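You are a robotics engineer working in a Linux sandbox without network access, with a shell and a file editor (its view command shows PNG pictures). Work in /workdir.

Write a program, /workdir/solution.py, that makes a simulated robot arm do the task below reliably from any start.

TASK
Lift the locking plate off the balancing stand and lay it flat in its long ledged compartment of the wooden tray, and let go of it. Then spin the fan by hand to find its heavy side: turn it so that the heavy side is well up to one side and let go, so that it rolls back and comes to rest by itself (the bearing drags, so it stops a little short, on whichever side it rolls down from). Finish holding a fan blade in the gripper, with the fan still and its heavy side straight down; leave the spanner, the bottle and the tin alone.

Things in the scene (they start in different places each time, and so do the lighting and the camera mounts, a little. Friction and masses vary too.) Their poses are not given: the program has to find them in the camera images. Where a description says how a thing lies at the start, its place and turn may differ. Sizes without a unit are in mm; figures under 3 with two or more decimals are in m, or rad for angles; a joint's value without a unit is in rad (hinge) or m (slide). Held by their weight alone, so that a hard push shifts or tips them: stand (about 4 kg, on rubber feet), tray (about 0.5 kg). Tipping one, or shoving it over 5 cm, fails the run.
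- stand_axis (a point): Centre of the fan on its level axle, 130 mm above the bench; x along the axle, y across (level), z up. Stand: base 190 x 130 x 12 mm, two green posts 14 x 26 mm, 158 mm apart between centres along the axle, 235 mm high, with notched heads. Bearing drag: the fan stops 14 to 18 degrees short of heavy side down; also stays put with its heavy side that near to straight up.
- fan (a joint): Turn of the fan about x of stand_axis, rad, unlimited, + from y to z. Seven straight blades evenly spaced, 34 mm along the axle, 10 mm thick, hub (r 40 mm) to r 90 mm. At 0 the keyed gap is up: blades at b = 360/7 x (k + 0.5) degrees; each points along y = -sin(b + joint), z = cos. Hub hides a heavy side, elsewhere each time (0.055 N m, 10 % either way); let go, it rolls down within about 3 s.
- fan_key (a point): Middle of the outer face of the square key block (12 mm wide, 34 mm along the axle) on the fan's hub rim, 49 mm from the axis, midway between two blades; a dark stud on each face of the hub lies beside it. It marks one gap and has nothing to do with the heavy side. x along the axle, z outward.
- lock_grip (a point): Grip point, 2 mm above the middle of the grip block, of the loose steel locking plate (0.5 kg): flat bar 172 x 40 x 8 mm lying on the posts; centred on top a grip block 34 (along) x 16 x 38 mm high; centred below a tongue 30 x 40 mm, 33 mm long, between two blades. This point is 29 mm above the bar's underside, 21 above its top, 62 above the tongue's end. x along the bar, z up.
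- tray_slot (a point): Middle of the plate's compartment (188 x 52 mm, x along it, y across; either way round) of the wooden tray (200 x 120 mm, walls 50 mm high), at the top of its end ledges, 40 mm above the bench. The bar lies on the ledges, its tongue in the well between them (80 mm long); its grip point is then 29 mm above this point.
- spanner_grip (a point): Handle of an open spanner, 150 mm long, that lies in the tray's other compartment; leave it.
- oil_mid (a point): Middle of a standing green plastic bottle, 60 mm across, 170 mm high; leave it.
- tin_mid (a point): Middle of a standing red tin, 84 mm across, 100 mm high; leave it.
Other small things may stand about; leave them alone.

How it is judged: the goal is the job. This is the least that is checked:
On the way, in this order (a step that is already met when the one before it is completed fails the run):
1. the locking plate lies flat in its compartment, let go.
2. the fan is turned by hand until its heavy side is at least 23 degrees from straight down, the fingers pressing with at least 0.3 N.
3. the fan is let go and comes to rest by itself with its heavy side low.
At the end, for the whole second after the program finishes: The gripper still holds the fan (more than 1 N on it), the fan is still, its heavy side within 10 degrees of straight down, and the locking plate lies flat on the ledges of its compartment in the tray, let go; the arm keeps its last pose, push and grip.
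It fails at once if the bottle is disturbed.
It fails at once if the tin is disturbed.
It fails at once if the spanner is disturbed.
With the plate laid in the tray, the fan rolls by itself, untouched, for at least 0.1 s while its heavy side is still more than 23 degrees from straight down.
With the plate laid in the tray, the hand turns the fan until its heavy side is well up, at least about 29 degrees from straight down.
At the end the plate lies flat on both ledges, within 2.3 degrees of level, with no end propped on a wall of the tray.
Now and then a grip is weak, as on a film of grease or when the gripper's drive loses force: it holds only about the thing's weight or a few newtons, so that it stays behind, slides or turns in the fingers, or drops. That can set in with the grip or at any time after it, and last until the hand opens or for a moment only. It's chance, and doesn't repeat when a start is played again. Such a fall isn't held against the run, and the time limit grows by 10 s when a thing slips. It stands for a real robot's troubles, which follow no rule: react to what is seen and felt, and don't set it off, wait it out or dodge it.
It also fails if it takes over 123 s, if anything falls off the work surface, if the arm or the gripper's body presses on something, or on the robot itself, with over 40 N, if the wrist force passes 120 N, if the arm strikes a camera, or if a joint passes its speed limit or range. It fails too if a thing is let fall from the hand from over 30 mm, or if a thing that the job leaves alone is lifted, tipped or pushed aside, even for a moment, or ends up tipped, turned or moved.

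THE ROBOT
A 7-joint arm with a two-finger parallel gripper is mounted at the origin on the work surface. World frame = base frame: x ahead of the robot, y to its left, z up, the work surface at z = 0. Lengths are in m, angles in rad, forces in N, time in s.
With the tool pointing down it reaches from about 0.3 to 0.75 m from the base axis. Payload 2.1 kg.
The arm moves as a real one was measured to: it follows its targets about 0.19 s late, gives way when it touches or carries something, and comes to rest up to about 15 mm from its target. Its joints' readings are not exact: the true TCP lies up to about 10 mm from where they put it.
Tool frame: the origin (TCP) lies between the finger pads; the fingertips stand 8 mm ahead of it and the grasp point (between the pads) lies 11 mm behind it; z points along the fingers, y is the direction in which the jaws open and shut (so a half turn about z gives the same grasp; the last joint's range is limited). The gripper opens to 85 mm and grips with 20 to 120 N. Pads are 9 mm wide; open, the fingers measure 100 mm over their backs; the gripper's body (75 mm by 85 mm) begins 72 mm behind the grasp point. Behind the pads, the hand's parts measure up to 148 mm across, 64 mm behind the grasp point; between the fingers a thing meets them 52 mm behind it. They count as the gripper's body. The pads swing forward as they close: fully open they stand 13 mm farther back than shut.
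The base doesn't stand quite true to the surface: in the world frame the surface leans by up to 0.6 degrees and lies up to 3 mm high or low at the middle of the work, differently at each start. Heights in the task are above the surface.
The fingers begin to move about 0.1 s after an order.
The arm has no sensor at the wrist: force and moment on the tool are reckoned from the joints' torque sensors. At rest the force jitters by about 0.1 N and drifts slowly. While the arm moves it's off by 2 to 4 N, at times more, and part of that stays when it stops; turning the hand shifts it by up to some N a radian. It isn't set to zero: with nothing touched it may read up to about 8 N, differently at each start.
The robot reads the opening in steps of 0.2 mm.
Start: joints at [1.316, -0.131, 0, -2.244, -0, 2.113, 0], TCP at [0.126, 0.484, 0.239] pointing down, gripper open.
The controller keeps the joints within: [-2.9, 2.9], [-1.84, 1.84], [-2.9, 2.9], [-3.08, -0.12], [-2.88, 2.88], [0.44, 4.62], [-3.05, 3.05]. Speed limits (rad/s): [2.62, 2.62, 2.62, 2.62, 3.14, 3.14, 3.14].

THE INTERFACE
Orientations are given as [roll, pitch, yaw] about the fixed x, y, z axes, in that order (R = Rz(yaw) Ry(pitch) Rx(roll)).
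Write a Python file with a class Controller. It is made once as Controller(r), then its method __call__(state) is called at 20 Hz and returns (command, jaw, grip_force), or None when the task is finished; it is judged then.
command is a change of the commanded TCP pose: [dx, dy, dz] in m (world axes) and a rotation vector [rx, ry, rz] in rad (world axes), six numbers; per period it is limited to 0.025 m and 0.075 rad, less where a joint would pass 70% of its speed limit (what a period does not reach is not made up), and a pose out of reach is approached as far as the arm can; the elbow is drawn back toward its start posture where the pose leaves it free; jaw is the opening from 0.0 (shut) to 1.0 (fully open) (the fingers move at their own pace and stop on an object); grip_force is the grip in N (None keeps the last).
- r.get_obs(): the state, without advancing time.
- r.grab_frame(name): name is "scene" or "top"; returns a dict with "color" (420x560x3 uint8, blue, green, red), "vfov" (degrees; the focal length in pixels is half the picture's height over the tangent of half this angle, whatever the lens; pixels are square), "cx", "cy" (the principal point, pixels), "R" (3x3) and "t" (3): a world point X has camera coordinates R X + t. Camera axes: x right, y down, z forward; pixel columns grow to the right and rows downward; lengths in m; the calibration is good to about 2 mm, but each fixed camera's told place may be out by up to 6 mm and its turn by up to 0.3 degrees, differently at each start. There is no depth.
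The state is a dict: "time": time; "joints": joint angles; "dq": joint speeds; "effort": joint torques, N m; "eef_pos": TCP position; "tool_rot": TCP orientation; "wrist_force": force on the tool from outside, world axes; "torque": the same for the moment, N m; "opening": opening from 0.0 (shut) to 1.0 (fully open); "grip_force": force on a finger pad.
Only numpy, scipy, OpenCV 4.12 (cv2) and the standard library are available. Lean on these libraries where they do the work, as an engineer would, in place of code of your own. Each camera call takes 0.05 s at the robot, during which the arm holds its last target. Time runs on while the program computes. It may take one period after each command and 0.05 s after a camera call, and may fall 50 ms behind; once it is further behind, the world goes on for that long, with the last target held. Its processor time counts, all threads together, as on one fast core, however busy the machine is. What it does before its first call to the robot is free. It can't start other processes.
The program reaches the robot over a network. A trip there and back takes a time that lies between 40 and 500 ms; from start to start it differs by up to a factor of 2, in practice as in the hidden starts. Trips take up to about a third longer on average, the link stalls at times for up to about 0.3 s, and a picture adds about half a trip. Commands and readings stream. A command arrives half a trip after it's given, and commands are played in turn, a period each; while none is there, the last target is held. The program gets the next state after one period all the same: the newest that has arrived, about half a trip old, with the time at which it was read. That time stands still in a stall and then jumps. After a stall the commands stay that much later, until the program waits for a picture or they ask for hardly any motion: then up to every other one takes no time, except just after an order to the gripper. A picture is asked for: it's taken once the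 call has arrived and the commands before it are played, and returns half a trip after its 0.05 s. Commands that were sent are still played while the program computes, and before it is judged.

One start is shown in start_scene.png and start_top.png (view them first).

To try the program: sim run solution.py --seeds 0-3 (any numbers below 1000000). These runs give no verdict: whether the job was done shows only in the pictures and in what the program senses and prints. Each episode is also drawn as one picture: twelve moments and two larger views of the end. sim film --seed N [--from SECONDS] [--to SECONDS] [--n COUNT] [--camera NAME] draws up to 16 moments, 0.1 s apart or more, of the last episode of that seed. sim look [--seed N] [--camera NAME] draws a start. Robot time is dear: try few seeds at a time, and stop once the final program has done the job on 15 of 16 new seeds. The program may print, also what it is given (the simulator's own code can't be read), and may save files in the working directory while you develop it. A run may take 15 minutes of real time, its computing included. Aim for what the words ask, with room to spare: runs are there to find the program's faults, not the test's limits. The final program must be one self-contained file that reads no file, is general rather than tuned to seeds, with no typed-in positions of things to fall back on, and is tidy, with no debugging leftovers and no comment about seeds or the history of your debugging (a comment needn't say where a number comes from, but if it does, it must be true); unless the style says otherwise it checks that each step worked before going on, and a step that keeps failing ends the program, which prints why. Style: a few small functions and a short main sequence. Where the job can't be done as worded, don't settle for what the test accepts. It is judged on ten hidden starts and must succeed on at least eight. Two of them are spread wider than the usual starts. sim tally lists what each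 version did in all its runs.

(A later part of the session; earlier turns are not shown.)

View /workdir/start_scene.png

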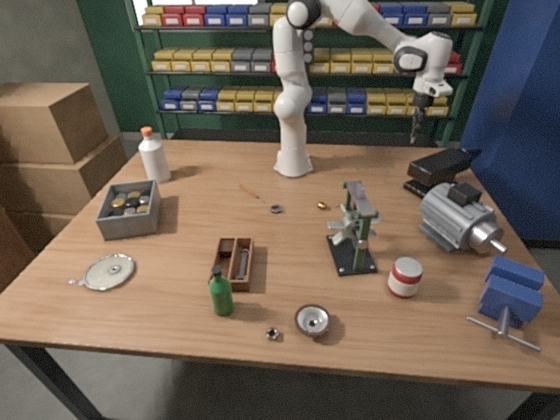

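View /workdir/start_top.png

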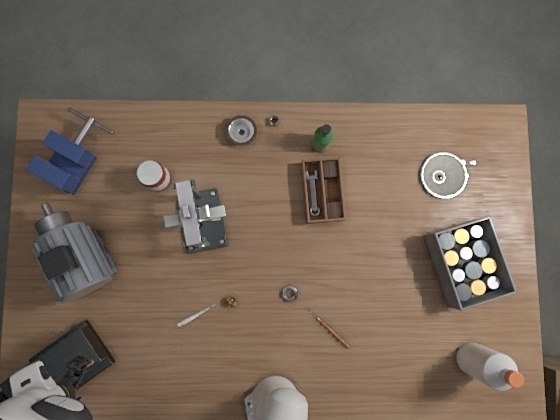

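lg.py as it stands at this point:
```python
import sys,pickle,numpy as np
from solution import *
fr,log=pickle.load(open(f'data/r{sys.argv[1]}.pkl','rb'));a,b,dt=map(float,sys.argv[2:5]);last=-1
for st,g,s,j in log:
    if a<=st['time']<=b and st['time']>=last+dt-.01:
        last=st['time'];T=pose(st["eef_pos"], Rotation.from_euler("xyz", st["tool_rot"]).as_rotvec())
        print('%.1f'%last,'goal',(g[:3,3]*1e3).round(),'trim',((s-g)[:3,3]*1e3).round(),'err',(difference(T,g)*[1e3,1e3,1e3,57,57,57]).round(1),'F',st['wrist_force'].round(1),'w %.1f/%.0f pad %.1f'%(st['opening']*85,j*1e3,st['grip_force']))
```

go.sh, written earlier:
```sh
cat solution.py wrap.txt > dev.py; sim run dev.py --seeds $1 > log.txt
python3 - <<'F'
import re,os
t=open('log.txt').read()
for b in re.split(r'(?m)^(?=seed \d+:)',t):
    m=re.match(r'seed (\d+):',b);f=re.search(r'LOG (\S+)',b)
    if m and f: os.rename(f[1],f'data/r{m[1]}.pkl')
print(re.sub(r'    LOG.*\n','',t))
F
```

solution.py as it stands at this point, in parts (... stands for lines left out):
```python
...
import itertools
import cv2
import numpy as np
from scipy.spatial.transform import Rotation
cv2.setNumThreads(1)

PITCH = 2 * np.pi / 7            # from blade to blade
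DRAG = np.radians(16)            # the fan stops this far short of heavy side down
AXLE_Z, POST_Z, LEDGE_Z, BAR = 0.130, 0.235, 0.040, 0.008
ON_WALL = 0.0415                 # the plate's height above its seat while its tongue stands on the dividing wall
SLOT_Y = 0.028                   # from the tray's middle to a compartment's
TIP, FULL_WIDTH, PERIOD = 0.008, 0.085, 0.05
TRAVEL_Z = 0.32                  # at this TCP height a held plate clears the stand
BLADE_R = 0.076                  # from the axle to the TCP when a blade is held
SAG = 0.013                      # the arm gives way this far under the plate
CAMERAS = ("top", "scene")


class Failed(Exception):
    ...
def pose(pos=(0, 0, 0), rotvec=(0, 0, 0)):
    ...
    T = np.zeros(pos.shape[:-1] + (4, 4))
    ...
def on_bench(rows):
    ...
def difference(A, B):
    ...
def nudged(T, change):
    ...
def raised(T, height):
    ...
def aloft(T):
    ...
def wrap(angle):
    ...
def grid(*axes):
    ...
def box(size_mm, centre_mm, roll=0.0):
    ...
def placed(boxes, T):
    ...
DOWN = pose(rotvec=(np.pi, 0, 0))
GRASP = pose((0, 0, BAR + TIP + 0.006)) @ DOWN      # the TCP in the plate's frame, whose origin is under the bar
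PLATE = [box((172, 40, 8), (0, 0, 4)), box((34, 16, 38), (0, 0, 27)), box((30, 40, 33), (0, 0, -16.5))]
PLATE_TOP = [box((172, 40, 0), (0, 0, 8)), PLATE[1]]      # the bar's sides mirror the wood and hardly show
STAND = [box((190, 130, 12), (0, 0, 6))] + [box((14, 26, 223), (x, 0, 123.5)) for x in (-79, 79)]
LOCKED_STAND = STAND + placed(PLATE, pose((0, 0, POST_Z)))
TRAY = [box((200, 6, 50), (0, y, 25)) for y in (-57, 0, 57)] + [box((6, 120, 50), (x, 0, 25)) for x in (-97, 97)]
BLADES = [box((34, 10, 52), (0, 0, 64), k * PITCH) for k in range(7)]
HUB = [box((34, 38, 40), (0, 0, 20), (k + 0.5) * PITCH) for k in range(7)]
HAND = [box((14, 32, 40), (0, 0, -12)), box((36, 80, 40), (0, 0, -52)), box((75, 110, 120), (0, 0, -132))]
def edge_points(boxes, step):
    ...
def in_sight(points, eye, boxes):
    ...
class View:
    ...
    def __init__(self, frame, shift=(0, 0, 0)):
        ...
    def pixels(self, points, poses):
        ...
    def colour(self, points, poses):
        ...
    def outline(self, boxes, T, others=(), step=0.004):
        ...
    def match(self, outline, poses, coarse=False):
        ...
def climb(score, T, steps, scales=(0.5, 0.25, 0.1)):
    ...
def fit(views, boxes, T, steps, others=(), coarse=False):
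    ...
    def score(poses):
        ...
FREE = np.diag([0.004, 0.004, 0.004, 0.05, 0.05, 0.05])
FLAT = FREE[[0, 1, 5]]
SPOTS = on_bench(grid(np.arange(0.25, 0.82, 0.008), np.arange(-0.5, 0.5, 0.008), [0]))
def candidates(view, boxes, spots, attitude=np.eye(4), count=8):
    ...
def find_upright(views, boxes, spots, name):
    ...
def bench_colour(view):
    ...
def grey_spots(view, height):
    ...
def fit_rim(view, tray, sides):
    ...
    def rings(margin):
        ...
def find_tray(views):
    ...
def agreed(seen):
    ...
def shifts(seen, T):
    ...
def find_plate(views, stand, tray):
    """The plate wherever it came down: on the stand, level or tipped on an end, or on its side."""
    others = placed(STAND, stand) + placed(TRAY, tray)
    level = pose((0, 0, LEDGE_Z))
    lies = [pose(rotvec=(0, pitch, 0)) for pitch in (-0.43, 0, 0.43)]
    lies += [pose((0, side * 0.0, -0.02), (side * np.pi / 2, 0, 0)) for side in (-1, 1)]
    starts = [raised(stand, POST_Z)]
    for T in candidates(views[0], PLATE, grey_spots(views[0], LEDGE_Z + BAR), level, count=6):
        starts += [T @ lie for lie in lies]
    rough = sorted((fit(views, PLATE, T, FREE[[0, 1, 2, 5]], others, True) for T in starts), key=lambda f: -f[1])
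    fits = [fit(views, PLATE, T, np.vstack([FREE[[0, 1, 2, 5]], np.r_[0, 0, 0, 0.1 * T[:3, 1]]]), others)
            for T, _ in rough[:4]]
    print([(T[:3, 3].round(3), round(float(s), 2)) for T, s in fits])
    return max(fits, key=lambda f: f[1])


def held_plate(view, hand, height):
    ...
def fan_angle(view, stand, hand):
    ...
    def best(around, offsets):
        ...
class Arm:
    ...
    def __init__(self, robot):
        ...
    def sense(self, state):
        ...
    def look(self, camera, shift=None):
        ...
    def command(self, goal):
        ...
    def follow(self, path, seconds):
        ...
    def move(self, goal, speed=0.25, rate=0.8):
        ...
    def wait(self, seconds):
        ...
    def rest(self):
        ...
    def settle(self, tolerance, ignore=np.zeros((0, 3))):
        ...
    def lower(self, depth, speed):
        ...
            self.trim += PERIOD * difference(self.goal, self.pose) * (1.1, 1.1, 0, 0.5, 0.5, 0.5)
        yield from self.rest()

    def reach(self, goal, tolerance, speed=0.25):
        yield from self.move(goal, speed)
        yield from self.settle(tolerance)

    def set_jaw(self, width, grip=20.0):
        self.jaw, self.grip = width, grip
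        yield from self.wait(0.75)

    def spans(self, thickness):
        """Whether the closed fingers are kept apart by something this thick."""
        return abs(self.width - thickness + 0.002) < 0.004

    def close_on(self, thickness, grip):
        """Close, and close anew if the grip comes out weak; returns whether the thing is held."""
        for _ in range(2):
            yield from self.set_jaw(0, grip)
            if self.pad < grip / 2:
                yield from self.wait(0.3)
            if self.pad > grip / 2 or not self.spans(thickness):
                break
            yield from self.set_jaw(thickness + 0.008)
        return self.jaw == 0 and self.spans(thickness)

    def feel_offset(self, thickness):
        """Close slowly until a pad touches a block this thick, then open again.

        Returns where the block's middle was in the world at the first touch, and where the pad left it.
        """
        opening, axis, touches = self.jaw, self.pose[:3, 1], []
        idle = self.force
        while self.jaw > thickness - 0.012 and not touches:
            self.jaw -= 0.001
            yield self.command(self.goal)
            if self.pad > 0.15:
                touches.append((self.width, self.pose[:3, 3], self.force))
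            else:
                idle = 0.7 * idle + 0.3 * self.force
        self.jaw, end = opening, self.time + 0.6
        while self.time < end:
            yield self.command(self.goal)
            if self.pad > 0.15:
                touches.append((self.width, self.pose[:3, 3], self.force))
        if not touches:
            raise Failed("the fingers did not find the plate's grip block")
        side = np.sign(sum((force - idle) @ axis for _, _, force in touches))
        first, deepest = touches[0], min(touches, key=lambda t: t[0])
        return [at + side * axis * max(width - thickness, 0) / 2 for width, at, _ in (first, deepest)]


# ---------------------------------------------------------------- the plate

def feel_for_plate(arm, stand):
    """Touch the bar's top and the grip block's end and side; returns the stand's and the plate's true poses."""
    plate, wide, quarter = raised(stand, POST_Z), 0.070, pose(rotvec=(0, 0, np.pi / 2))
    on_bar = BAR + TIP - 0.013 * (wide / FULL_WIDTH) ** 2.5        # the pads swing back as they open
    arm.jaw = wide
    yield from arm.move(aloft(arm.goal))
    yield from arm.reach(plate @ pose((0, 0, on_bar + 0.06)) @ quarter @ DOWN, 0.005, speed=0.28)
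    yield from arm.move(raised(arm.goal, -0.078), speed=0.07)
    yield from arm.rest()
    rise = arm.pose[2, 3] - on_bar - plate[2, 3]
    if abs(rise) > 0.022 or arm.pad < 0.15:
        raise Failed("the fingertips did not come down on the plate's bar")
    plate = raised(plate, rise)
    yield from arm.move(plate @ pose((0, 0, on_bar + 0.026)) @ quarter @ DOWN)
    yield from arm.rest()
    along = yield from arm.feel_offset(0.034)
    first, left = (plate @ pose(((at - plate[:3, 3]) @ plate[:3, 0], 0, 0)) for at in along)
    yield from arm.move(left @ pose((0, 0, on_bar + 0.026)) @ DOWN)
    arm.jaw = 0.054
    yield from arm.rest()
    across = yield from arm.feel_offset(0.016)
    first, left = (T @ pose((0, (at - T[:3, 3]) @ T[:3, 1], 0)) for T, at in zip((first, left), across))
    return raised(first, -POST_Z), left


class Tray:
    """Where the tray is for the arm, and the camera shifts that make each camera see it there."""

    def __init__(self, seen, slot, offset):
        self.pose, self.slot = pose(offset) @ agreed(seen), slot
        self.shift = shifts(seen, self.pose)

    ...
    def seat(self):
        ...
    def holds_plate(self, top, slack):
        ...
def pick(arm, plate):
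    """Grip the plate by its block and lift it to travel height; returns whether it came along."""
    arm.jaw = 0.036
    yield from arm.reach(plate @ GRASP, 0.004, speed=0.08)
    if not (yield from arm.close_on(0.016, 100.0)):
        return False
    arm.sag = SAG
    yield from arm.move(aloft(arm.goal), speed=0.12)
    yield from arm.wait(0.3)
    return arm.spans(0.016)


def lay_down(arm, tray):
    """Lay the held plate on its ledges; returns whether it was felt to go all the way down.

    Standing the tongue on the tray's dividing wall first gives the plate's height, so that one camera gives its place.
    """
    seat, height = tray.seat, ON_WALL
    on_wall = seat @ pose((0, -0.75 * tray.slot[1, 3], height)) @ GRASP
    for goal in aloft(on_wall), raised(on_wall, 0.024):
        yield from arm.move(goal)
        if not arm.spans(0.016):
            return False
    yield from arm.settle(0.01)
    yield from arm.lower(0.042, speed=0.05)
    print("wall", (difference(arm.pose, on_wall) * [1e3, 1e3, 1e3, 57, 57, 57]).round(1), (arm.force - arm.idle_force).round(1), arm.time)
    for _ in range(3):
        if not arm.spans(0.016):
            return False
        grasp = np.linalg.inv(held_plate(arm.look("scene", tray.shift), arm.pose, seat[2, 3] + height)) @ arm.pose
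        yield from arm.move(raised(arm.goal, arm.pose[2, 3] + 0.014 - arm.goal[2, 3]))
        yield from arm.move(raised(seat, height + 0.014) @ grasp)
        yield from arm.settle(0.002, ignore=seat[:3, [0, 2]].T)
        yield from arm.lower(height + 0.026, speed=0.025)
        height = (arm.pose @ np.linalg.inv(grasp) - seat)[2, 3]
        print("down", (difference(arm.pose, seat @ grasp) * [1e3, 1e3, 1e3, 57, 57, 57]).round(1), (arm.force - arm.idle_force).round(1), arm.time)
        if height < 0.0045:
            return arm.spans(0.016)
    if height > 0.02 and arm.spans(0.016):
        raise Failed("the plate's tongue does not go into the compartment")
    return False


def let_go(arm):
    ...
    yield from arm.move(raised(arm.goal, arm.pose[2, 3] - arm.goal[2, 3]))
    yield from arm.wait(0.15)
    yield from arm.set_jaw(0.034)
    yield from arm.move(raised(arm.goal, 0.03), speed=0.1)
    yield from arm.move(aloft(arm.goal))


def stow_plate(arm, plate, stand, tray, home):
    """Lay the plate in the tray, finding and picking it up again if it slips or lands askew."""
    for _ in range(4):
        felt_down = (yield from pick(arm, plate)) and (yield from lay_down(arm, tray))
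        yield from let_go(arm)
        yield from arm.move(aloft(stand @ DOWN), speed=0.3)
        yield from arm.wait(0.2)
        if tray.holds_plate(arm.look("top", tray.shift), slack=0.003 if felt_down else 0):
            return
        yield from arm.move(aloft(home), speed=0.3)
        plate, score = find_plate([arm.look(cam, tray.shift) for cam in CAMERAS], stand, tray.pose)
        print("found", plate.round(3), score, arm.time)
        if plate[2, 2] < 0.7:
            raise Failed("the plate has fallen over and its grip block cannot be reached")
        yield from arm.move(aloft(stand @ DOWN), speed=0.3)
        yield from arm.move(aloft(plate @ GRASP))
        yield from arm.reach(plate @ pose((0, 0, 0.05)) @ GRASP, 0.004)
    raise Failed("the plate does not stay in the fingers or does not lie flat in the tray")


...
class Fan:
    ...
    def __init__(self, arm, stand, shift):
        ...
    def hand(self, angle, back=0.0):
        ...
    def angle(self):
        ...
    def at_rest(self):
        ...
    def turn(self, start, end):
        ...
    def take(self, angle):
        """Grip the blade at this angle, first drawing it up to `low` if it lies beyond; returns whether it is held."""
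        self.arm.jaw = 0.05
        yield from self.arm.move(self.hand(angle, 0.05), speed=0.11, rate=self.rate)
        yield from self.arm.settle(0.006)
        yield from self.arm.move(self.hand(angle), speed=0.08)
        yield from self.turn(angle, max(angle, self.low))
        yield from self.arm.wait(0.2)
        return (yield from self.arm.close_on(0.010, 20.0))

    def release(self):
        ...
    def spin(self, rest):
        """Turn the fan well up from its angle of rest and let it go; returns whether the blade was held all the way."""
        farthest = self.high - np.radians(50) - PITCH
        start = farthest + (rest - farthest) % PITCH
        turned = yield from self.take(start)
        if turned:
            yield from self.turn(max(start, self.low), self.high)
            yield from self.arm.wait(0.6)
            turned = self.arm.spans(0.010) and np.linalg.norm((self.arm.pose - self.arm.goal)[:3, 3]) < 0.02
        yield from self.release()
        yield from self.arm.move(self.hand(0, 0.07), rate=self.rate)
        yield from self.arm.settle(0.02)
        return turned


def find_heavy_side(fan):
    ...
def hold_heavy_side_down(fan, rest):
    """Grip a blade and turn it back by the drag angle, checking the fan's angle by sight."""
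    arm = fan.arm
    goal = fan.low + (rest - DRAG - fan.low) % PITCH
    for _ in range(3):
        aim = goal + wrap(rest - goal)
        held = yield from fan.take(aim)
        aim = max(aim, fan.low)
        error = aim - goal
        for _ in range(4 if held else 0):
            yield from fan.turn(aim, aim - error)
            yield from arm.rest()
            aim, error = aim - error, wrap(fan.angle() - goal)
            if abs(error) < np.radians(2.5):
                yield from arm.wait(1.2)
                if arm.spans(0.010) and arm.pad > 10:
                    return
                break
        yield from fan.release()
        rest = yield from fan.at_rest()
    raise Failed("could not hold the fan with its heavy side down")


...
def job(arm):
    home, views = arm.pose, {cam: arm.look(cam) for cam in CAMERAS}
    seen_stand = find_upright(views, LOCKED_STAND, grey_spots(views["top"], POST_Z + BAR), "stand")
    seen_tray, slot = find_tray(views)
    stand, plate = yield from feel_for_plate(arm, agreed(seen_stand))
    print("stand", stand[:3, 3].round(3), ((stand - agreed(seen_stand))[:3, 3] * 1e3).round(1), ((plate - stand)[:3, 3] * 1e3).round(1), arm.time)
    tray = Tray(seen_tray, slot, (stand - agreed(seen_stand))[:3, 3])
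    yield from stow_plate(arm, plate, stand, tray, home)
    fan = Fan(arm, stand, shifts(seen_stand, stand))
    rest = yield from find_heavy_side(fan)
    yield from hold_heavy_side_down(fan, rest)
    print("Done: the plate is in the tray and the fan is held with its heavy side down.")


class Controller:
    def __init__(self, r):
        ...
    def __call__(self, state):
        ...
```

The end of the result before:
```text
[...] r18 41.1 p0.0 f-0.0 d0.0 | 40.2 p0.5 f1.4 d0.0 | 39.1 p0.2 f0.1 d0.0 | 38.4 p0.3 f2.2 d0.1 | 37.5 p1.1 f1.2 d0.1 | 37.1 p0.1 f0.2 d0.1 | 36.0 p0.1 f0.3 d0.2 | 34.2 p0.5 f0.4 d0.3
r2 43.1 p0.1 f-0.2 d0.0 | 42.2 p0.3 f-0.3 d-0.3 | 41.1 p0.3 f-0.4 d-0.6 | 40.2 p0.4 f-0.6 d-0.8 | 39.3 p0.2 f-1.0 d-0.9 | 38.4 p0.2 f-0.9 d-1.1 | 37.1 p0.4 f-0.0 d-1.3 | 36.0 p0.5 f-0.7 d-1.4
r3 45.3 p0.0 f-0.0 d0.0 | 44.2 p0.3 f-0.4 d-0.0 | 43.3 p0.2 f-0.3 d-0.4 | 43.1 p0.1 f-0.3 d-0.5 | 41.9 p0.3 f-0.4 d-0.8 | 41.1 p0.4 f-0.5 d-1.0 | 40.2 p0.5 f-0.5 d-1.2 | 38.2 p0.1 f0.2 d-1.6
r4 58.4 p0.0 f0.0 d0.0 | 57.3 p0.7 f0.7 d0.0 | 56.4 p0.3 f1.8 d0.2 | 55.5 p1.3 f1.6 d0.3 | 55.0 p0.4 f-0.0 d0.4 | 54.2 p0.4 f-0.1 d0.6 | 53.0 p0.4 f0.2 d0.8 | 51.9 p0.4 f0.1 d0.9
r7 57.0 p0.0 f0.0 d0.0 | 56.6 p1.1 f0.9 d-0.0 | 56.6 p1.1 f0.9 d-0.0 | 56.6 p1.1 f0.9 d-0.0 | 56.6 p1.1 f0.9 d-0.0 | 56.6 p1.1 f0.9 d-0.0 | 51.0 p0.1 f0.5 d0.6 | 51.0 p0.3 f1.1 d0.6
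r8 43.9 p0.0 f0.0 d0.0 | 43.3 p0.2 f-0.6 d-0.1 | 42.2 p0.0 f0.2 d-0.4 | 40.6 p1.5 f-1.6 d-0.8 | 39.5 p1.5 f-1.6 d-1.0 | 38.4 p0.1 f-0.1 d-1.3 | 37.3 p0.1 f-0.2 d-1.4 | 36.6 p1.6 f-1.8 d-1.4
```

```bash
cd /workdir; python3 - <<'E'
t=open('solution.py').read()
def between(a,b,new):
    global t
    i=t.index(a);j=t.index(b,i);t=t[:i]+new+t[j:]
def rep(a,b):
    global t
    assert a in t,a; t=t.replace(a,b)
rep("TRAVEL_Z = 0.32  ","TRAVEL_Z = 0.325 ")
between('    def lower','    def reach','''    def lower(self, goal):
        """Go down gently, and trim for the sideways drift so that the next descent has less."""
        yield from self.move(goal, speed=0.055)
        yield from self.rest()
        self.trim[:2] += 0.7 * (goal - self.pose)[:2, 3]

''')
between('    def set_jaw','    def close_on','''    def set_jaw(self, width, grip=20.0):
        """Order the fingers and wait until they stop."""
        self.jaw, self.grip = width, grip
        yield from self.wait(0.6)
        for _ in range(8):
            before = self.width
            yield from self.wait(0.12)
            if abs(self.width - before) < 0.0005:
                return

    def spans(self, thickness):
        """Whether the closed fingers are kept apart by something this thick."""
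        return thickness / 2 < self.width < thickness + 0.004

''')
between('    def feel_offset','# ---------------------------------------------------------------- the plate','''    def feel_block(self, thickness):
        """Close slowly until a pad touches a block this thick, then open again.

        Returns where the block's middle was in the world at the first touch, and where the pad left it.
        """
        opening, axis, touches = self.jaw, self.pose[:3, 1], []
        while self.jaw > thickness - 0.02 and self.pad < 0.15:
            self.jaw -= 0.001
            free_force, free_at = self.force, self.pose[:3, 3]
            yield self.command(self.goal)
        self.jaw, end = opening, self.time + 0.6
        while self.time < end:
            if self.pad > 0.15:
                touches.append((self.width, self.pose[:3, 3], self.force))
            yield self.command(self.goal)
        if not touches:
            raise Failed("the fingers did not find the plate's grip block")
        # The block pushes the touching finger outward, which shows as force or, where the arm yields, as motion.
        side = np.sign(sum((force - free_force + 1000 * (at - free_at)) @ axis for _, at, force in touches[:4]))
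        first, deepest = touches[0], min(touches, key=lambda touch: touch[0])
        return [at + side * axis * max(width - thickness, 0) / 2 for width, at, _ in (first, deepest)]


''')
between('def feel_for_plate','class Tray','''def slid_to(T, axis, point):
    """T shifted along one of its own axes until it is level with the point."""
    return pose(T[:3, axis] * (T[:3, axis] @ (point - T[:3, 3]))) @ T


def feel_for_plate(arm, stand):
    """Touch the bar's top and the grip block's end, then close on the block; returns the stand's pose as felt."""
    plate, quarter = raised(stand, POST_Z), pose(rotvec=(0, 0, np.pi / 2))
    on_bar = BAR + TIP - SWING
    yield from arm.move(aloft(arm.goal))
    yield from arm.reach(raised(plate, on_bar + 0.07) @ quarter @ DOWN, 0.006, speed=0.28)
    yield from arm.move(raised(arm.goal, -0.086), speed=0.07)
    yield from arm.rest()
    rise = arm.pose[2, 3] - on_bar - plate[2, 3]
    if abs(rise) > 0.025 or arm.pad < 0.15:
        raise Failed("the fingertips did not come down on the plate's bar")
    plate, arm.jaw = raised(plate, rise), 0.078
    yield from arm.move(raised(plate, 0.012) @ quarter @ GRASP)
    yield from arm.rest()
    found, left = (slid_to(plate, 0, at) for at in (yield from arm.feel_block(0.034)))
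    yield from arm.move(left @ GRASP, rate=1.0)
    arm.jaw = 0.05
    yield from arm.settle(0.005)
    for arm.jaw in np.linspace(0.05, 0.01, 20):         # slowly, so that the block centres the soft arm
        yield arm.command(arm.goal)
    yield from arm.set_jaw(0)
    if not arm.spans(BLOCK):
        raise Failed("the fingers did not close on the plate's grip block")
    return raised(slid_to(found, 1, arm.pose[:3, 3]), -POST_Z)


''')
between('def pick','    arm.sag = SAG','''def pick(arm):
    """Grip the block between the fingers and lift the plate to travel height; returns whether it came along."""
    if not (yield from arm.close_on(BLOCK, 100.0)):
        return False
    yield from arm.move(slid_to(arm.goal, 1, arm.pose[:3, 3]))
''')
rep("    yield from arm.lower(0.042, speed=0.05)\n","    yield from arm.lower(raised(on_wall, -0.017))\n")
between('        yield from arm.move(raised(arm.goal, arm.pose[2, 3] + 0.014','        print("down"','''        yield from arm.move(raised(arm.goal, ON_WALL - height + arm.pose[2, 3] - arm.goal[2, 3] + 0.016))
        yield from arm.move(raised(seat, ON_WALL + 0.016) @ grasp)
        yield from arm.settle(0.002, ignore=seat[:3, [0, 2]].T)
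        for stop in 0.02, -0.013:
            yield from arm.lower(raised(seat, stop) @ grasp)
            height = (arm.pose @ np.linalg.inv(grasp) - seat)[2, 3]
            print("mid", (difference(arm.pose, seat @ grasp) * [1e3, 1e3, 1e3, 57, 57, 57]).round(1))
            if height > 0.033:
                break
''')
rep("def stow_plate(arm, plate, stand","def stow_plate(arm, stand")
rep("stow_plate(arm, plate, stand","stow_plate(arm, stand")
rep("pick(arm, plate))","pick(arm))")
rep('''        yield from arm.reach(plate @ pose((0, 0, 0.05)) @ GRASP, 0.004)
''','''        yield from arm.reach(plate @ pose((0, 0, 0.05)) @ GRASP, 0.004)
        yield from arm.reach(plate @ GRASP, 0.004, speed=0.06)
''')
rep("stand, plate = yield from feel","stand = yield from feel")
rep(", ((plate - stand)[:3, 3] * 1e3).round(1), arm.time",", arm.time")
t=t.replace("spans(0.016)","spans(BLOCK)").replace("spans(0.010)","spans(BLADE)").replace("close_on(0.010","close_on(BLADE")
rep("TIP, FULL_WIDTH, PERIOD = 0.008, 0.085, 0.05","BLOCK, BLADE = 0.016, 0.010      # thickness of what the fingers grip\nTIP, SWING = 0.008, 0.013        # the fingertips stand TIP ahead of the TCP when shut, SWING less when open\nFULL_WIDTH, PERIOD = 0.085, 0.05")
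open('solution.py','w').write(t)
E
bash go.sh 18,2,19,5
```

```text
seed 18: ran (74.36 s, 0.82 s of it while the program computed)
  peaks (forces smoothed over 0.04 s; joint_speed as a share of its limit): {'wrist_N': 18.88, 'joint_speed': 0.42}
  printed:
    stand [0.691 0.205 0.01 ] [ 5.5 -0.6 10.1] 18.6
    wall [-1.9  2.7 -2.8  0.7  0.7 -0.3] [-1.2  0.3  2.3] 27.3417
    held [3.4 7.  2.8 0.  0.  0. ] 2.967284
    mid [-2.8  2.3 22.2  0.7  1.1 -0.3]
    mid [ 0.4 -0.1 -1.1  0.4  0.8 -0.3]
    down [ 0.4 -0.1 -1.1  0.4  0.8 -0.3] [-0.3  1.1  0.6] 33.6
    tray moved [-0.4  0.   0.   0.   0.  -0.3]
    laid [ 1.7  1.1  0.   0.   0.  -1.4] 2.4679627 0.015981661
      fan 38.7 -17.6 1.82
      fan 39.6 -17.6 1.83
      fan 51.5 -17.1 1.76
      fan 52.3 -17.6 1.83
      fan 63.9 -17.1 1.76
      fan 64.8 -17.1 1.84
      fan 71.6 18.4 1.7
    Done: the plate is in the tray and the fan is held with its heavy side down.
seed 2: ran (75.74 s, 0.87 s of it while the program computed)
  peaks (forces smoothed over 0.04 s; joint_speed as a share of its limit): {'wrist_N': 17.82, 'joint_speed': 0.42}
  printed:
    stand [0.483 0.214 0.006] [ 3.7 -1.2  5.8] 18.8167
    wall [ 1.3  7.2  1.4  1.6  0.9 -0.1] [-4.7 -2.8  5.8] 27.8917
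    held [ 6.6  5.  -1.4  0.   0.   0. ] 2.226024
    mid [-0.8  2.  25.4  0.7  1.2  0.6]
    mid [ 1.  -0.1 -1.4  0.5  0.8  0.5]
    down [ 1.  -0.1 -1.4  0.5  0.8  0.5] [-3.1 -1.2 -1.5] 34.0
    tray moved [0.2 0.4 0.  0.  0.  0. ]
    laid [-0.8 -0.9  0.   0.   0.  -0.7] 2.736114 0.012558666
      fan 38.8 -23.1 1.4
      fan 39.7 -23.1 1.41
      fan 52.0 6.9 1.26
      fan 52.9 6.9 1.26
      fan 66.0 7.3 1.28
      fan 66.8 6.9 1.26
      fan 72.9 -7.7 1.29
    Done: the plate is in the tray and the fan is held with its heavy side down.
seed 19: ran (76.27 s, 0.8 s of it while the program computed)
  peaks (forces smoothed over 0.04 s; joint_speed as a share of its limit): {'wrist_N': 19.89, 'joint_speed': 0.44}
  printed:
    stand [0.578 0.098 0.006] [ 5.2 -3.9  5.8] 18.5
    wall [-3.4  0.9  0.7 -0.   1.1 -0.5] [-1.8  1.3  3.7] 26.275
    held [ 2.4  4.4 -0.7  0.   0.   0. ] 2.322969
    mid [-1.8  2.8 23.1  0.4  1.2 -0.7]
    mid [ 2.2 -0.1 -0.3  0.2  0.6 -0.8]
    down [ 2.2 -0.1 -0.3  0.2  0.6 -0.8] [-0.7  0.2 -1.7] 31.4583
    tray moved [0.  0.4 0.  0.  0.  0. ]
    laid [ 1.  -0.3  0.   0.   0.  -1. ] 2.717812 0.014071531
      fan 35.9 -9.9 1.2
      fan 36.9 -9.9 1.19
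      fan 50.3 -9.9 1.19
      fan 51.1 -9.9 1.19
      fan 64.4 -9.9 1.22
      fan 65.2 -9.9 1.26
      fan 73.4 24.4 1.18
    Done: the plate is in the tray and the fan is held with its heavy side down.
seed 5: ran (77.63 s, 0.85 s of it while the program computed)
  peaks (forces smoothed over 0.04 s; joint_speed as a share of its limit): {'wrist_N': 16.69, 'joint_speed': 0.42}
  printed:
    stand [0.656 0.131 0.007] [ 7.6 -2.5  6.8] 18.1667
    wall [-3.5  1.9 -4.3  0.3  1.1 -0.7] [-0.3 -1.   3.5] 27.1
    held [5.6 2.  4.3 0.  0.  0. ] 2.712518
    mid [-2.   3.  23.9  0.5  1.2 -0.7]
    mid [ 1.5 -0.1 -1.   0.3  0.8 -0.8]
    down [ 1.5 -0.1 -1.   0.3  0.8 -0.8] [ 0.7 -1.  -0.4] 32.2667
    tray moved [0.  0.4 0.  0.  0.  0. ]
    laid [ 0.2 -1.4  0.   0.   0.  -1.1] 2.5483975 0.04279251
      fan 37.0 8.6 1.58
      fan 38.0 8.6 1.58
      fan 53.7 -11.1 1.45
      fan 54.5 -11.1 1.45
      fan 66.7 -11.1 1.5
      fan 67.5 -11.1 1.51
      fan 74.9 24.4 1.24
    Done: the plate is in the tray and the fan is held with its heavy side down.
seed 2 drawn, picture: /workdir/pics/film_41_2.png
seed 5 drawn, picture: /workdir/pics/film_41_5.png
seed 18 drawn, picture: /workdir/pics/film_41_18.png
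seed 19 drawn, picture: /workdir/pics/film_41_19.png
4 run
```

```bash
cd /workdir; python3 lg.py 19 42 50 .25 | cut -c1-140; sim film --seed 19 --from 45.6 --to 49.4 --n 16 --camera scene
```

```text
42.0 goal [585. 108. 211.] trim [ 2. -2.  0.] err [ 2.3 -2.  -1.2  0.1  0.7  0.3] F [-1.1 -3.9  3.5] w 9.1/0 pad 19.5
42.3 goal [584. 107. 211.] trim [ 2. -2.  0.] err [ 3.6 -0.3 -1.6 -1.2  1.6  0.3] F [-0.9 -3.8  3.2] w 9.1/0 pad 19.5
42.6 goal [581. 102. 212.] trim [ 2. -2.  0.] err [ 7.3  4.6 -2.2 -5.   4.4  0.4] F [-1.1 -3.3  3.8] w 9.1/0 pad 19.6
42.8 goal [576.  95. 212.] trim [ 2. -2.  0.] err [12.  10.6 -2.2 -9.4  7.4  0.2] F [-3.3 -3.1  6.6] w 9.1/0 pad 19.7
43.1 goal [570.  88. 211.] trim [ 2. -2.  0.] err [ 15.6  15.3  -0.5 -12.7   9.9  -0.2] F [-3.  -2.   6.9] w 9.1/0 pad 19.8
43.3 goal [564.  79. 208.] trim [ 2. -2.  0.] err [ 17.7  17.6   2.8 -14.6  11.7  -0.1] F [-4.6 -1.5  7.5] w 9.1/0 pad 19.9
43.6 goal [558.  71. 204.] trim [ 2. -2.  0.] err [ 18.3  18.    6.7 -15.3  12.6   0.2] F [-5.5 -2.5  9. ] w 9.1/0 pad 20.0
43.8 goal [553.  64. 199.] trim [ 2. -2.  0.] err [ 17.2  16.   10.2 -14.8  12.5   0.5] F [-5.  -3.8  9.3] w 9.1/0 pad 20.2
44.1 goal [548.  58. 194.] trim [ 2. -2.  0.] err [ 14.6  11.9  12.  -13.2  11.3   0.7] F [-7.1 -6.   9.2] w 9.1/0 pad 20.4
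44.3 goal [545.  54. 189.] trim [ 2. -2.  0.] err [ 10.9   6.9  11.1 -10.8   9.4   0.7] F [-5.7 -6.2 10.2] w 9.1/0 pad 20.4
44.6 goal [543.  52. 186.] trim [ 2. -2.  0.] err [ 7.5  2.3  8.3 -8.4  6.9  0.3] F [-7.2 -6.1 11.4] w 9.1/0 pad 20.5
44.8 goal [543.  51. 185.] trim [ 2. -2.  0.] err [ 4.3 -1.3  4.5 -5.6  4.1 -0.1] F [-1.4 -4.4  6. ] w 9.1/0 pad 19.7
45.1 goal [543.  51. 185.] trim [ 2. -2.  0.] err [ 1.9 -4.3  0.4 -2.6  1.8  0. ] F [-1.7 -5.2  6.5] w 9.1/0 pad 19.7
45.3 goal [543.  51. 185.] trim [ 2. -2.  0.] err [ 0.9 -5.4 -1.3 -1.3  0.9  0.1] F [-1.6 -4.   6.1] w 9.1/0 pad 19.7
45.6 goal [543.  51. 185.] trim [ 2. -2.  0.] err [ 0.8 -5.5 -1.5 -1.2  0.7  0.2] F [-1.6 -4.2  5.8] w 9.1/24 pad 19.7
45.9 goal [536.  43. 193.] trim [ 2. -2.  0.] err [  7.5   2.6 -10.3  -1.2   0.7   0.2] F [-1.5 -4.3  5.9] w 9.1/24 pad 19.7
46.1 goal [520.  23. 215.] trim [ 2. -2.  0.] err [ 24.   23.3 -31.9  -1.1   0.8   0.1] F [ 0.1 -4.4  5.2] w 24.0/24 pad 0.2
46.4 goal [516.  19. 220.] trim [ 2. -2.  0.] err [ 27.6  25.4 -36.4  -0.6   0.6  -0.1] F [ 0.1 -1.9  3.4] w 24.0/24 pad 0.3
46.7 goal [520.  24. 224.] trim [ 2. -2.  0.] err [ 17.1  -2.2 -22.3   1.7  -2.2  -0. ] F [-0.5 -1.8  3.1] w 24.0/24 pad 0.0
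46.9 goal [526.  32. 230.] trim [ 2. -2.  0.] err [  2.6 -19.7 -14.9   5.7  -5.6  -0.2] F [ 0.  -3.7  1.7] w 24.0/24 pad 0.0
47.2 goal [536.  45. 240.] trim [ 2. -2.  0.] err [-12.3 -24.3 -24.5  11.2  -8.3   0.6] F [-1.3 -5.6  1.9] w 24.0/24 pad 0.0
47.5 goal [546.  57. 250.] trim [ 2. -2.  0.] err [-20.1 -28.5 -29.3  13.8  -9.7   0.9] F [-2.2 -5.2  2. ] w 24.0/24 pad 0.0
47.7 goal [556.  70. 260.] trim [ 2. -2.  0.] err [-22.7 -28.9 -28.5  14.5 -10.    1.1] F [-1.7 -4.5  2.1] w 24.0/24 pad 0.0
48.0 goal [565.  81. 269.] trim [ 2. -2.  0.] err [-23.2 -27.6 -23.   13.8 -10.6   0.9] F [-0.7 -5.8  3.3] w 24.0/24 pad 0.0
48.2 goal [572.  90. 276.] trim [ 2. -2.  0.] err [-23.7 -22.5 -18.   12.2  -9.7   1. ] F [-2.1 -5.6  2.6] w 24.0/24 pad 0.0
48.5 goal [576.  96. 280.] trim [ 2. -2.  0.] err [-20.9 -18.6 -14.3   9.7  -7.5   0.9] F [-1.9 -5.1  1.4] w 24.0/24 pad 0.0
48.8 goal [578.  98. 282.] trim [ 2. -2.  0.] err [-13.4  -9.7  -8.4   5.4  -4.    0.8] F [-1.3 -4.5  3. ] w 24.0/24 pad 0.0
49.0 goal [578.  98. 282.] trim [ 2. -2.  0.] err [-6.8 -3.4 -4.8  2.5 -1.5  0.8] F [-1.2 -5.1  2.2] w 24.0/24 pad 0.0
49.3 goal [578.  98. 282.] trim [ 2. -2.  0.] err [-1.5  0.4 -4.1  1.4 -0.5  0.7] F [-1.  -4.5  3. ] w 24.0/24 pad 0.0
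49.6 goal [578.  98. 282.] trim [ 2. -2.  0.] err [-0.7 -0.5 -4.2  1.4 -0.4  0.6] F [-1.2 -4.   3.2] w 24.0/24 pad 0.0
49.8 goal [578.  98. 282.] trim [ 2. -2.  0.] err [-0.6 -0.6 -4.   1.3 -0.4  0.6] F [-1.2 -4.1  2.9] w 24.0/24 pad 0.0
picture: /workdir/pics/part_2_19.png
```

View /workdir/pics/part_2_19.png

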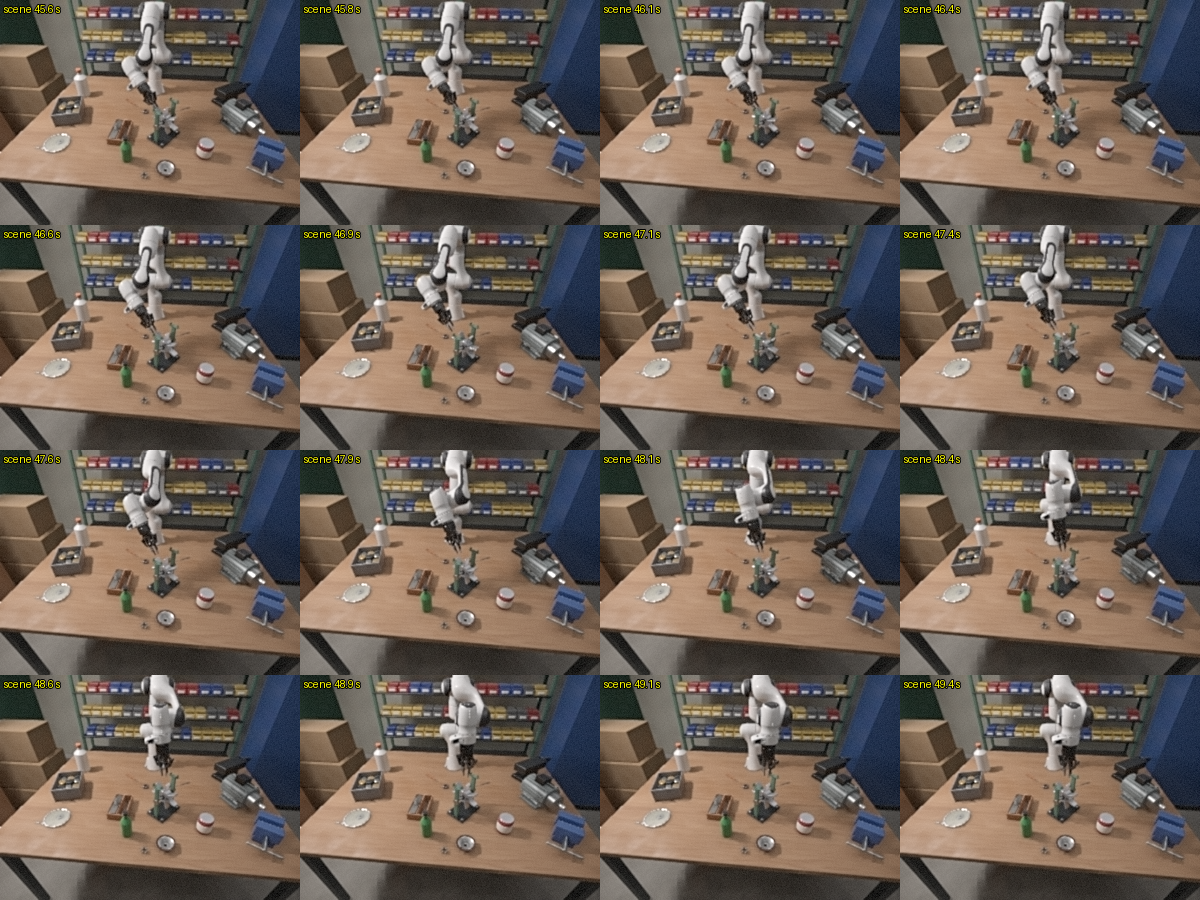

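```bash
cd /workdir; python3 - <<'E'
t=open('solution.py').read()
def between(a,b,new):
    global t
    i=t.index(a);j=t.index(b,i);t=t[:i]+new+t[j:]
def rep(a,b):
    global t
    assert a in t,a; t=t.replace(a,b)
rep("self.trim[:2] += 0.7 * (goal - self.pose)[:2, 3]","self.trim += difference(goal, self.pose) * (0.7, 0.7, 0, 0, 0, 0.7)")
rep('pose((0, side * 0.0, -0.02)','pose((0, 0, -0.02)')
open('solution.py','w').write(t)
import pickle,glob,numpy as np
for n in sorted(glob.glob('data/r[0-9]*.pkl')):
    fr,log=pickle.load(open(n,'rb'))
    bad=[(round(l[0]['time'],1),round(l[0]['grip_force'],1)) for i,l in enumerate(log) if all(k[3]==0 for k in log[i-25:i+1]) and i>30 and l[0]['grip_force']<15]
    print(n,bad[:5])
E
cat > goX.sh <<'E'
# usage: goX.sh patchfile seeds
cat solution.py $1 wrap.txt > dev.py; sim run dev.py --seeds $2 > log.txt
python3 - <<'F'
import re,os
t=open('log.txt').read()
for b in re.split(r'(?m)^(?=seed \d+:)',t):
    m=re.match(r'seed (\d+):',b);f=re.search(r'LOG (\S+)',b)
    if m and f: os.rename(f[1],f'data/x{m[1]}.pkl')
print(re.sub(r'    (LOG|mid).*\n','',t))
F
E
cat > pA.txt <<'E'

def hold_heavy_side_down(fan, rest):
    print("goal by DRAG", np.degrees(wrap(rest - DRAG)))
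    arm = fan.arm
    start = np.radians(22) + (rest - np.radians(22)) % PITCH
    if start > 1.0: start -= PITCH
    yield from fan.take(start)
    fan.low = -0.8
    yield from fan.turn(start, -0.75)
    yield from arm.wait(0.8)
    print("reverse: turned", np.degrees(start + .75)); fan.angle()
    yield from fan.release()
    for _ in range(8):
        fan.angle(); yield from arm.wait(.01)
    r2 = yield from fan.at_rest()
    print("goal by two sides", np.degrees(wrap(rest - ((rest - r2) % PITCH) / 2)), "gap", np.degrees((rest - r2) % PITCH))
E
cat > pB.txt <<'E'

_cmd = Arm.command
def command(self, goal):
    c, j, g = _cmd(self, goal)
    if self.sag and not hasattr(self, "t0"):
        self.t0, self.y0 = self.time, self.pose[1, 3]
        k = int(self.pose[0, 3] * 1e5) % 1
    if hasattr(self, "t0") and not hasattr(self, "t1") and COND(self):
        self.t1 = self.time; print("DROP at", self.time, self.pose[:3, 3].round(3))
    if hasattr(self, "t1") and self.time < self.t1 + 0.4: j = 0.024 / FULL_WIDTH
    return c, j, g
Arm.command = command
def find_heavy_side(fan):
    raise Failed("test over")
    yield
E
bash goX.sh pA.txt 3
(cat pB.txt; echo 'COND = lambda s: s.pose[2,3] < 0.15') > p1.txt; bash goX.sh p1.txt 6,9
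(cat pB.txt; echo 'COND = lambda s: s.goal[2,3] > 0.29') > p1.txt; bash goX.sh p1.txt 10,12
(cat pB.txt; echo 'COND = lambda s: s.goal[1,3] < s.y0 - 0.15') > p1.txt; bash goX.sh p1.txt 13,14
```

```text
data/r0.pkl []
data/r1.pkl []
data/r11.pkl []
data/r16.pkl []
data/r18.pkl []
data/r19.pkl []
data/r2.pkl []
data/r3.pkl []
data/r4.pkl []
data/r5.pkl []
data/r7.pkl []
data/r8.pkl []
seed 3: ran (81.73 s, 0.79 s of it while the program computed)
  peaks (forces smoothed over 0.04 s; joint_speed as a share of its limit): {'wrist_N': 13.44, 'joint_speed': 0.42}
  printed:
    stand [0.504 0.015 0.002] [2.7 0.3 2.4] 19.4333
    wall [ 2.3  1.8  3.   0.5  0.8 -0.1] [-3.4 -0.2  4.2] 27.6583
    held [-1.6  1.6 -3.   0.   0.   0. ] 2.107241
    down [ 1.9  0.3 -0.8  0.6  0.7 -0.1] [-1.2 -0.7 -3.8] 32.6333
    tray moved [0.4 1.  0.  0.  0.  0. ]
    laid [ 2.4 -0.4  0.   0.   0.  -0.9] 2.794065 0.025137128
      fan 36.8 0.4 1.06
      fan 37.7 0.0 1.07
      fan 50.6 0.4 1.07
      fan 51.4 0.4 1.07
      fan 64.0 0.4 1.06
      fan 64.9 0.4 1.08
    goal by DRAG -15.571428571428571
    reverse: turned 94.82897749195459
      fan 74.5 9.9 1.15
      fan 75.8 24.4 1.2
      fan 76.2 -0.4 1.08
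      fan 76.6 12.9 1.0
      fan 77.0 19.3 1.06
      fan 77.4 21.4 1.08
      fan 77.8 22.3 1.09
      fan 78.3 22.7 1.08
      fan 78.7 22.7 1.08
      fan 79.1 22.7 1.1
      fan 80.0 22.7 1.11
    goal by two sides -14.142857142857146 gap 29.14285714285715
    Done: the plate is in the tray and the fan is held with its heavy side down.
seed 3 drawn, picture: /workdir/pics/film_42_3.png
1 run

seed 6: ran (55.6 s, 1.02 s of it while the program computed)
  peaks (forces smoothed over 0.04 s; joint_speed as a share of its limit): {'wrist_N': 23.17, 'joint_speed': 0.53}
  printed:
    stand [0.606 0.084 0.008] [11.3  0.9  7.9] 19.0417
    DROP at 24.2 [ 0.657 -0.279  0.147]
    wall [ 9.4 -5.  31.9 -0.9 -1.3 -1.4] [-2.5 -3.2 18.5] 26.725
    tray moved [-0.4 -0.6  0.   0.   0.  -0. ]
    laid [9.5 6.4 0.  0.  0.  4.3] 1.3208083 0.17011528
    [(array([ 0.663, -0.231,  0.01 ]), 1.35), (array([ 0.63 , -0.244, -0.   ]), 1.32), (array([ 0.653, -0.233,  0.017]), 1.11), (array([ 0.674, -0.277, -0.007]), 0.94)]
    found [[ 0.84  -0.281 -0.464  0.663]
     [ 0.245  0.96  -0.137 -0.231]
     [ 0.484  0.002  0.875  0.01 ]
     [ 0.     0.     0.     1.   ]] 1.3528631 33.9333
    tray moved [  9.6 -14.4   0.    0.    0.   -1.7]
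    laid [-6.6  3.6  0.   0.   0.   1.1] 0.9802466 0.13889238
    Stopped: test over.
seed 9: ran (67.7 s, 1.18 s of it while the program computed)
  peaks (forces smoothed over 0.04 s; joint_speed as a share of its limit): {'wrist_N': 24.39, 'joint_speed': 0.42}
  printed:
    stand [0.508 0.025 0.004] [ 8.3 -1.8  4.2] 20.5583
    DROP at 25.3583 [ 0.535 -0.23   0.142]
    wall [14.1 -1.8 33.6 -0.2 -1.7 -0.1] [-5.1 -1.  16.7] 28.9833
    tray moved [ 0.  -0.4  0.   0.   0.  -0.3]
    laid [ 7.4 -4.9  0.   0.   0.  -0.4] 1.0402 0.18676728
    [(array([ 0.542, -0.226,  0.086]), 2.26), (array([ 0.541, -0.228,  0.075]), 1.9), (array([ 0.542, -0.226,  0.086]), 2.23), (array([ 0.542, -0.226,  0.086]), 2.23)]
    found [[ 0.958  0.285  0.01   0.542]
     [-0.285  0.958 -0.003 -0.226]
     [-0.01  -0.     1.     0.086]
     [ 0.     0.     0.     1.   ]] 2.2614794 36.1917
    wall [-1.4  2.9  5.2  0.4  0.1 -0.7] [-4.4 -0.1  5.3] 56.1333
    held [ 3.   6.  -5.2  0.   0.   0. ] 2.1698577
    down [-0.2  0.1 -0.9  0.4  0.4  0. ] [-3.4 -1.6 -0.9] 61.3083
    tray moved [0.2 0.4 0.  0.  0.  0. ]
    laid [-0.5 -0.5  0.   0.   0.  -0.4] 2.9004078 0.011402854
    Stopped: test over.
seed 6 drawn, picture: /workdir/pics/film_44_6.png
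seed 9 drawn, picture: /workdir/pics/film_44_9.png
2 run

seed 10: ran (99.21 s, 1.98 s of it while the program computed)
  peaks (forces smoothed over 0.04 s; joint_speed as a share of its limit): {'wrist_N': 19.5, 'joint_speed': 0.42}
  printed:
    stand [0.582 0.152 0.007] [ 8.3 -1.8  7.4] 18.075
    DROP at 19.425 [0.577 0.154 0.264]
    tray moved [0.  0.4 0.  0.  0.  0. ]
    laid [-6.3  2.9  0.   0.   0.   0. ] 1.5405866 0.25252822
    [(array([ 0.591, -0.32 ,  0.053]), 1.67), (array([ 0.597, -0.327,  0.032]), 1.49), (array([ 0.58 , -0.327,  0.042]), 1.76), (array([ 0.58 , -0.327,  0.041]), 1.75)]
    found [[ 0.994 -0.102  0.044  0.58 ]
     [ 0.102  0.995  0.009 -0.327]
     [-0.045 -0.005  0.999  0.042]
     [ 0.     0.     0.     1.   ]] 1.7600119 25.7583
    tray moved [0.  0.4 0.  0.  0.  0. ]
    laid [-6.3  2.9  0.   0.   0.   0. ] 1.5358462 0.24952096
    [(array([ 0.591, -0.321,  0.052]), 1.67), (array([ 0.58 , -0.327,  0.041]), 1.69), (array([ 0.579, -0.327,  0.04 ]), 1.75), (array([ 0.596, -0.33 ,  0.032]), 1.64)]
    found [[ 0.992 -0.105  0.064  0.579]
     [ 0.104  0.995  0.009 -0.327]
     [-0.065 -0.003  0.998  0.04 ]
     [ 0.     0.     0.     1.   ]] 1.7511389 46.7583
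    tray moved [0.  0.4 0.  0.  0.  0. ]
    laid [-6.3  2.9  0.   0.   0.   0. ] 1.5382087 0.2509464
    [(array([ 0.58 , -0.327,  0.042]), 1.76), (array([ 0.58 , -0.328,  0.04 ]), 1.69), (array([ 0.579, -0.327,  0.04 ]), 1.76), (array([ 0.595, -0.329,  0.035]), 1.67)]
    found [[ 0.992 -0.105  0.064  0.579]
     [ 0.104  0.995  0.009 -0.327]
     [-0.065 -0.003  0.998  0.04 ]
     [ 0.     0.     0.     1.   ]] 1.7576644 66.9167
    tray moved [0.  0.4 0.  0.  0.  0. ]
    laid [-6.3  2.9  0.   0.   0.   0. ] 1.5388057 0.25174934
    [(array([ 0.591, -0.32 ,  0.053]), 1.67), (array([ 0.58 , -0.328,  0.04 ]), 1.68), (array([ 0.579, -0.327,  0.04 ]), 1.75), (array([ 0.596, -0.329,  0.029]), 1.67)]
    found [[ 0.992 -0.105  0.064  0.579]
     [ 0.104  0.995  0.009 -0.327]
     [-0.065 -0.003  0.998  0.04 ]
     [ 0.     0.     0.     1.   ]] 1.7471337 86.8167
    Stopped: the plate does not stay in the fingers or does not lie flat in the tray.
seed 12: ran (110.21 s, 2.01 s of it while the program computed)
  peaks (forces smoothed over 0.04 s; joint_speed as a share of its limit): {'wrist_N': 23.49, 'joint_speed': 0.42}
  printed:
    stand [0.621 0.235 0.007] [ 3.6 -0.5  7.3] 18.2
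    DROP at 19.5083 [0.62  0.235 0.264]
    tray moved [-0.6  0.4  0.   0.   0.   0. ]
    laid [5.1 2.8 0.  0.  0.  0. ] 1.3354595 0.28646192
    [(array([ 0.488, -0.259,  0.014]), 1.7), (array([ 0.494, -0.255,  0.038]), 1.83), (array([ 0.506, -0.252,  0.048]), 1.77), (array([ 0.491, -0.25 ,  0.026]), 1.86)]
    found [[ 0.978 -0.032  0.208  0.491]
     [ 0.033  0.999  0.    -0.25 ]
     [-0.208  0.007  0.978  0.026]
     [ 0.     0.     0.     1.   ]] 1.8583262 25.325
    tray moved [-1.4 -8.   0.   0.   0.  -0.3]
    laid [-4.5  3.1  0.   0.   0.   0.3] 1.3498597 0.2737139
    [(array([ 0.495, -0.263,  0.037]), 1.87), (array([ 0.487, -0.25 ,  0.01 ]), 1.81), (array([ 0.507, -0.262,  0.043]), 1.74), (array([ 0.509, -0.266,  0.024]), 1.88)]
    found [[ 0.989 -0.035 -0.147  0.509]
     [ 0.038  0.999  0.019 -0.266]
     [ 0.146 -0.024  0.989  0.024]
     [ 0.     0.     0.     1.   ]] 1.8783185 45.8833
    tray moved [ 11.4 -10.    0.    0.    0.   -4. ]
    laid [1.7 1.7 0.  0.  0.  0. ] 1.3285301 0.27025625
    [(array([ 0.505, -0.272,  0.041]), 1.78), (array([ 0.502, -0.275,  0.026]), 1.72), (array([ 0.517, -0.273,  0.053]), 1.84), (array([ 0.525, -0.261,  0.003]), 1.45)]
    found [[ 0.992  0.13   0.     0.517]
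     [-0.13   0.992  0.    -0.273]
     [ 0.     0.     1.     0.053]
     [ 0.     0.     0.     1.   ]] 1.840128 69.125
    tray moved [0. 0. 0. 0. 0. 0.]
    laid [1.3 1.7 0.  0.  0.  0. ] 1.3385136 0.26946136
    [(array([ 0.505, -0.272,  0.041]), 1.78), (array([ 0.502, -0.275,  0.026]), 1.7), (array([ 0.517, -0.273,  0.053]), 1.85), (array([ 0.52 , -0.276,  0.026]), 1.52)]
    found [[ 0.992  0.125  0.     0.517]
     [-0.125  0.992  0.    -0.273]
     [ 0.     0.     1.     0.053]
     [ 0.     0.     0.     1.   ]] 1.8464535 93.45
    Stopped: the plate does not stay in the fingers or does not lie flat in the tray.
seed 10 drawn, picture: /workdir/pics/film_46_10.png
seed 12 drawn, picture: /workdir/pics/film_46_12.png
2 run

seed 13: ran (68.5 s, 1.12 s of it while the program computed)
  peaks (forces smoothed over 0.04 s; joint_speed as a share of its limit): {'wrist_N': 16.97, 'joint_speed': 0.42}
  printed:
    stand [0.628 0.24  0.007] [6.2 0.1 6.9] 19.9583
    DROP at 22.55 [0.625 0.246 0.324]
    tray moved [0.  0.4 0.  0.  0.  0. ]
    laid [-6.9  2.6  0.   0.   0.  -0. ] 1.0227053 0.25706106
    [(array([0.603, 0.025, 0.044]), 2.08), (array([0.603, 0.025, 0.044]), 2.08), (array([0.603, 0.025, 0.044]), 2.08), (array([0.603, 0.026, 0.044]), 2.04)]
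    found [[ 0.891 -0.077  0.447  0.603]
     [ 0.069  0.997  0.035  0.025]
     [-0.448 -0.     0.894  0.044]
     [ 0.     0.     0.     1.   ]] 2.0802245 31.8333
    wall [-2.   0.   5.5  0.1 -0.5  1.1] [-0.6  3.2  5.6] 53.5583
    held [ 0.   5.  -5.5  0.   0.   0. ] 2.9296327
    down [ 0.5  0.4 -0.4  0.9  0.8 -0. ] [1.  3.1 3.1] 60.8167
    tray moved [0.  0.6 0.  0.  0.  0. ]
    laid [1.8 0.5 0.  0.  0.  0.7] 2.8136075 0.02535789
    Stopped: test over.
seed 14: ran (32.74 s, 1.26 s of it while the program computed)
  peaks (forces smoothed over 0.04 s; joint_speed as a share of its limit): {'wrist_N': 15.69, 'joint_speed': 0.42}
  printed:
    stand [0.672 0.236 0.007] [9.1 0.4 6.5] 18.0833
    DROP at 21.025 [0.668 0.226 0.325]
    tray moved [-1.8 -8.6  0.   0.   0.   1.1]
    laid [-7.   2.6  0.   0.   0.   0. ] 1.2667537 0.22595638
    [(array([ 0.619, -0.211,  0.024]), 2.22), (array([ 0.619, -0.211,  0.024]), 2.21), (array([ 0.61 , -0.283,  0.041]), 1.72), (array([ 0.633, -0.268,  0.034]), 1.28)]
    found [[ 0.93   0.     0.368  0.619]
     [-0.368  0.     0.93  -0.211]
     [ 0.    -1.     0.     0.024]
     [ 0.     0.     0.     1.   ]] 2.215079 30.0083
    Stopped: the plate has fallen over and its grip block cannot be reached.
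seed 13 drawn, picture: /workdir/pics/film_48_13.png
seed 14 drawn, picture: /workdir/pics/film_48_14.png
2 run
```

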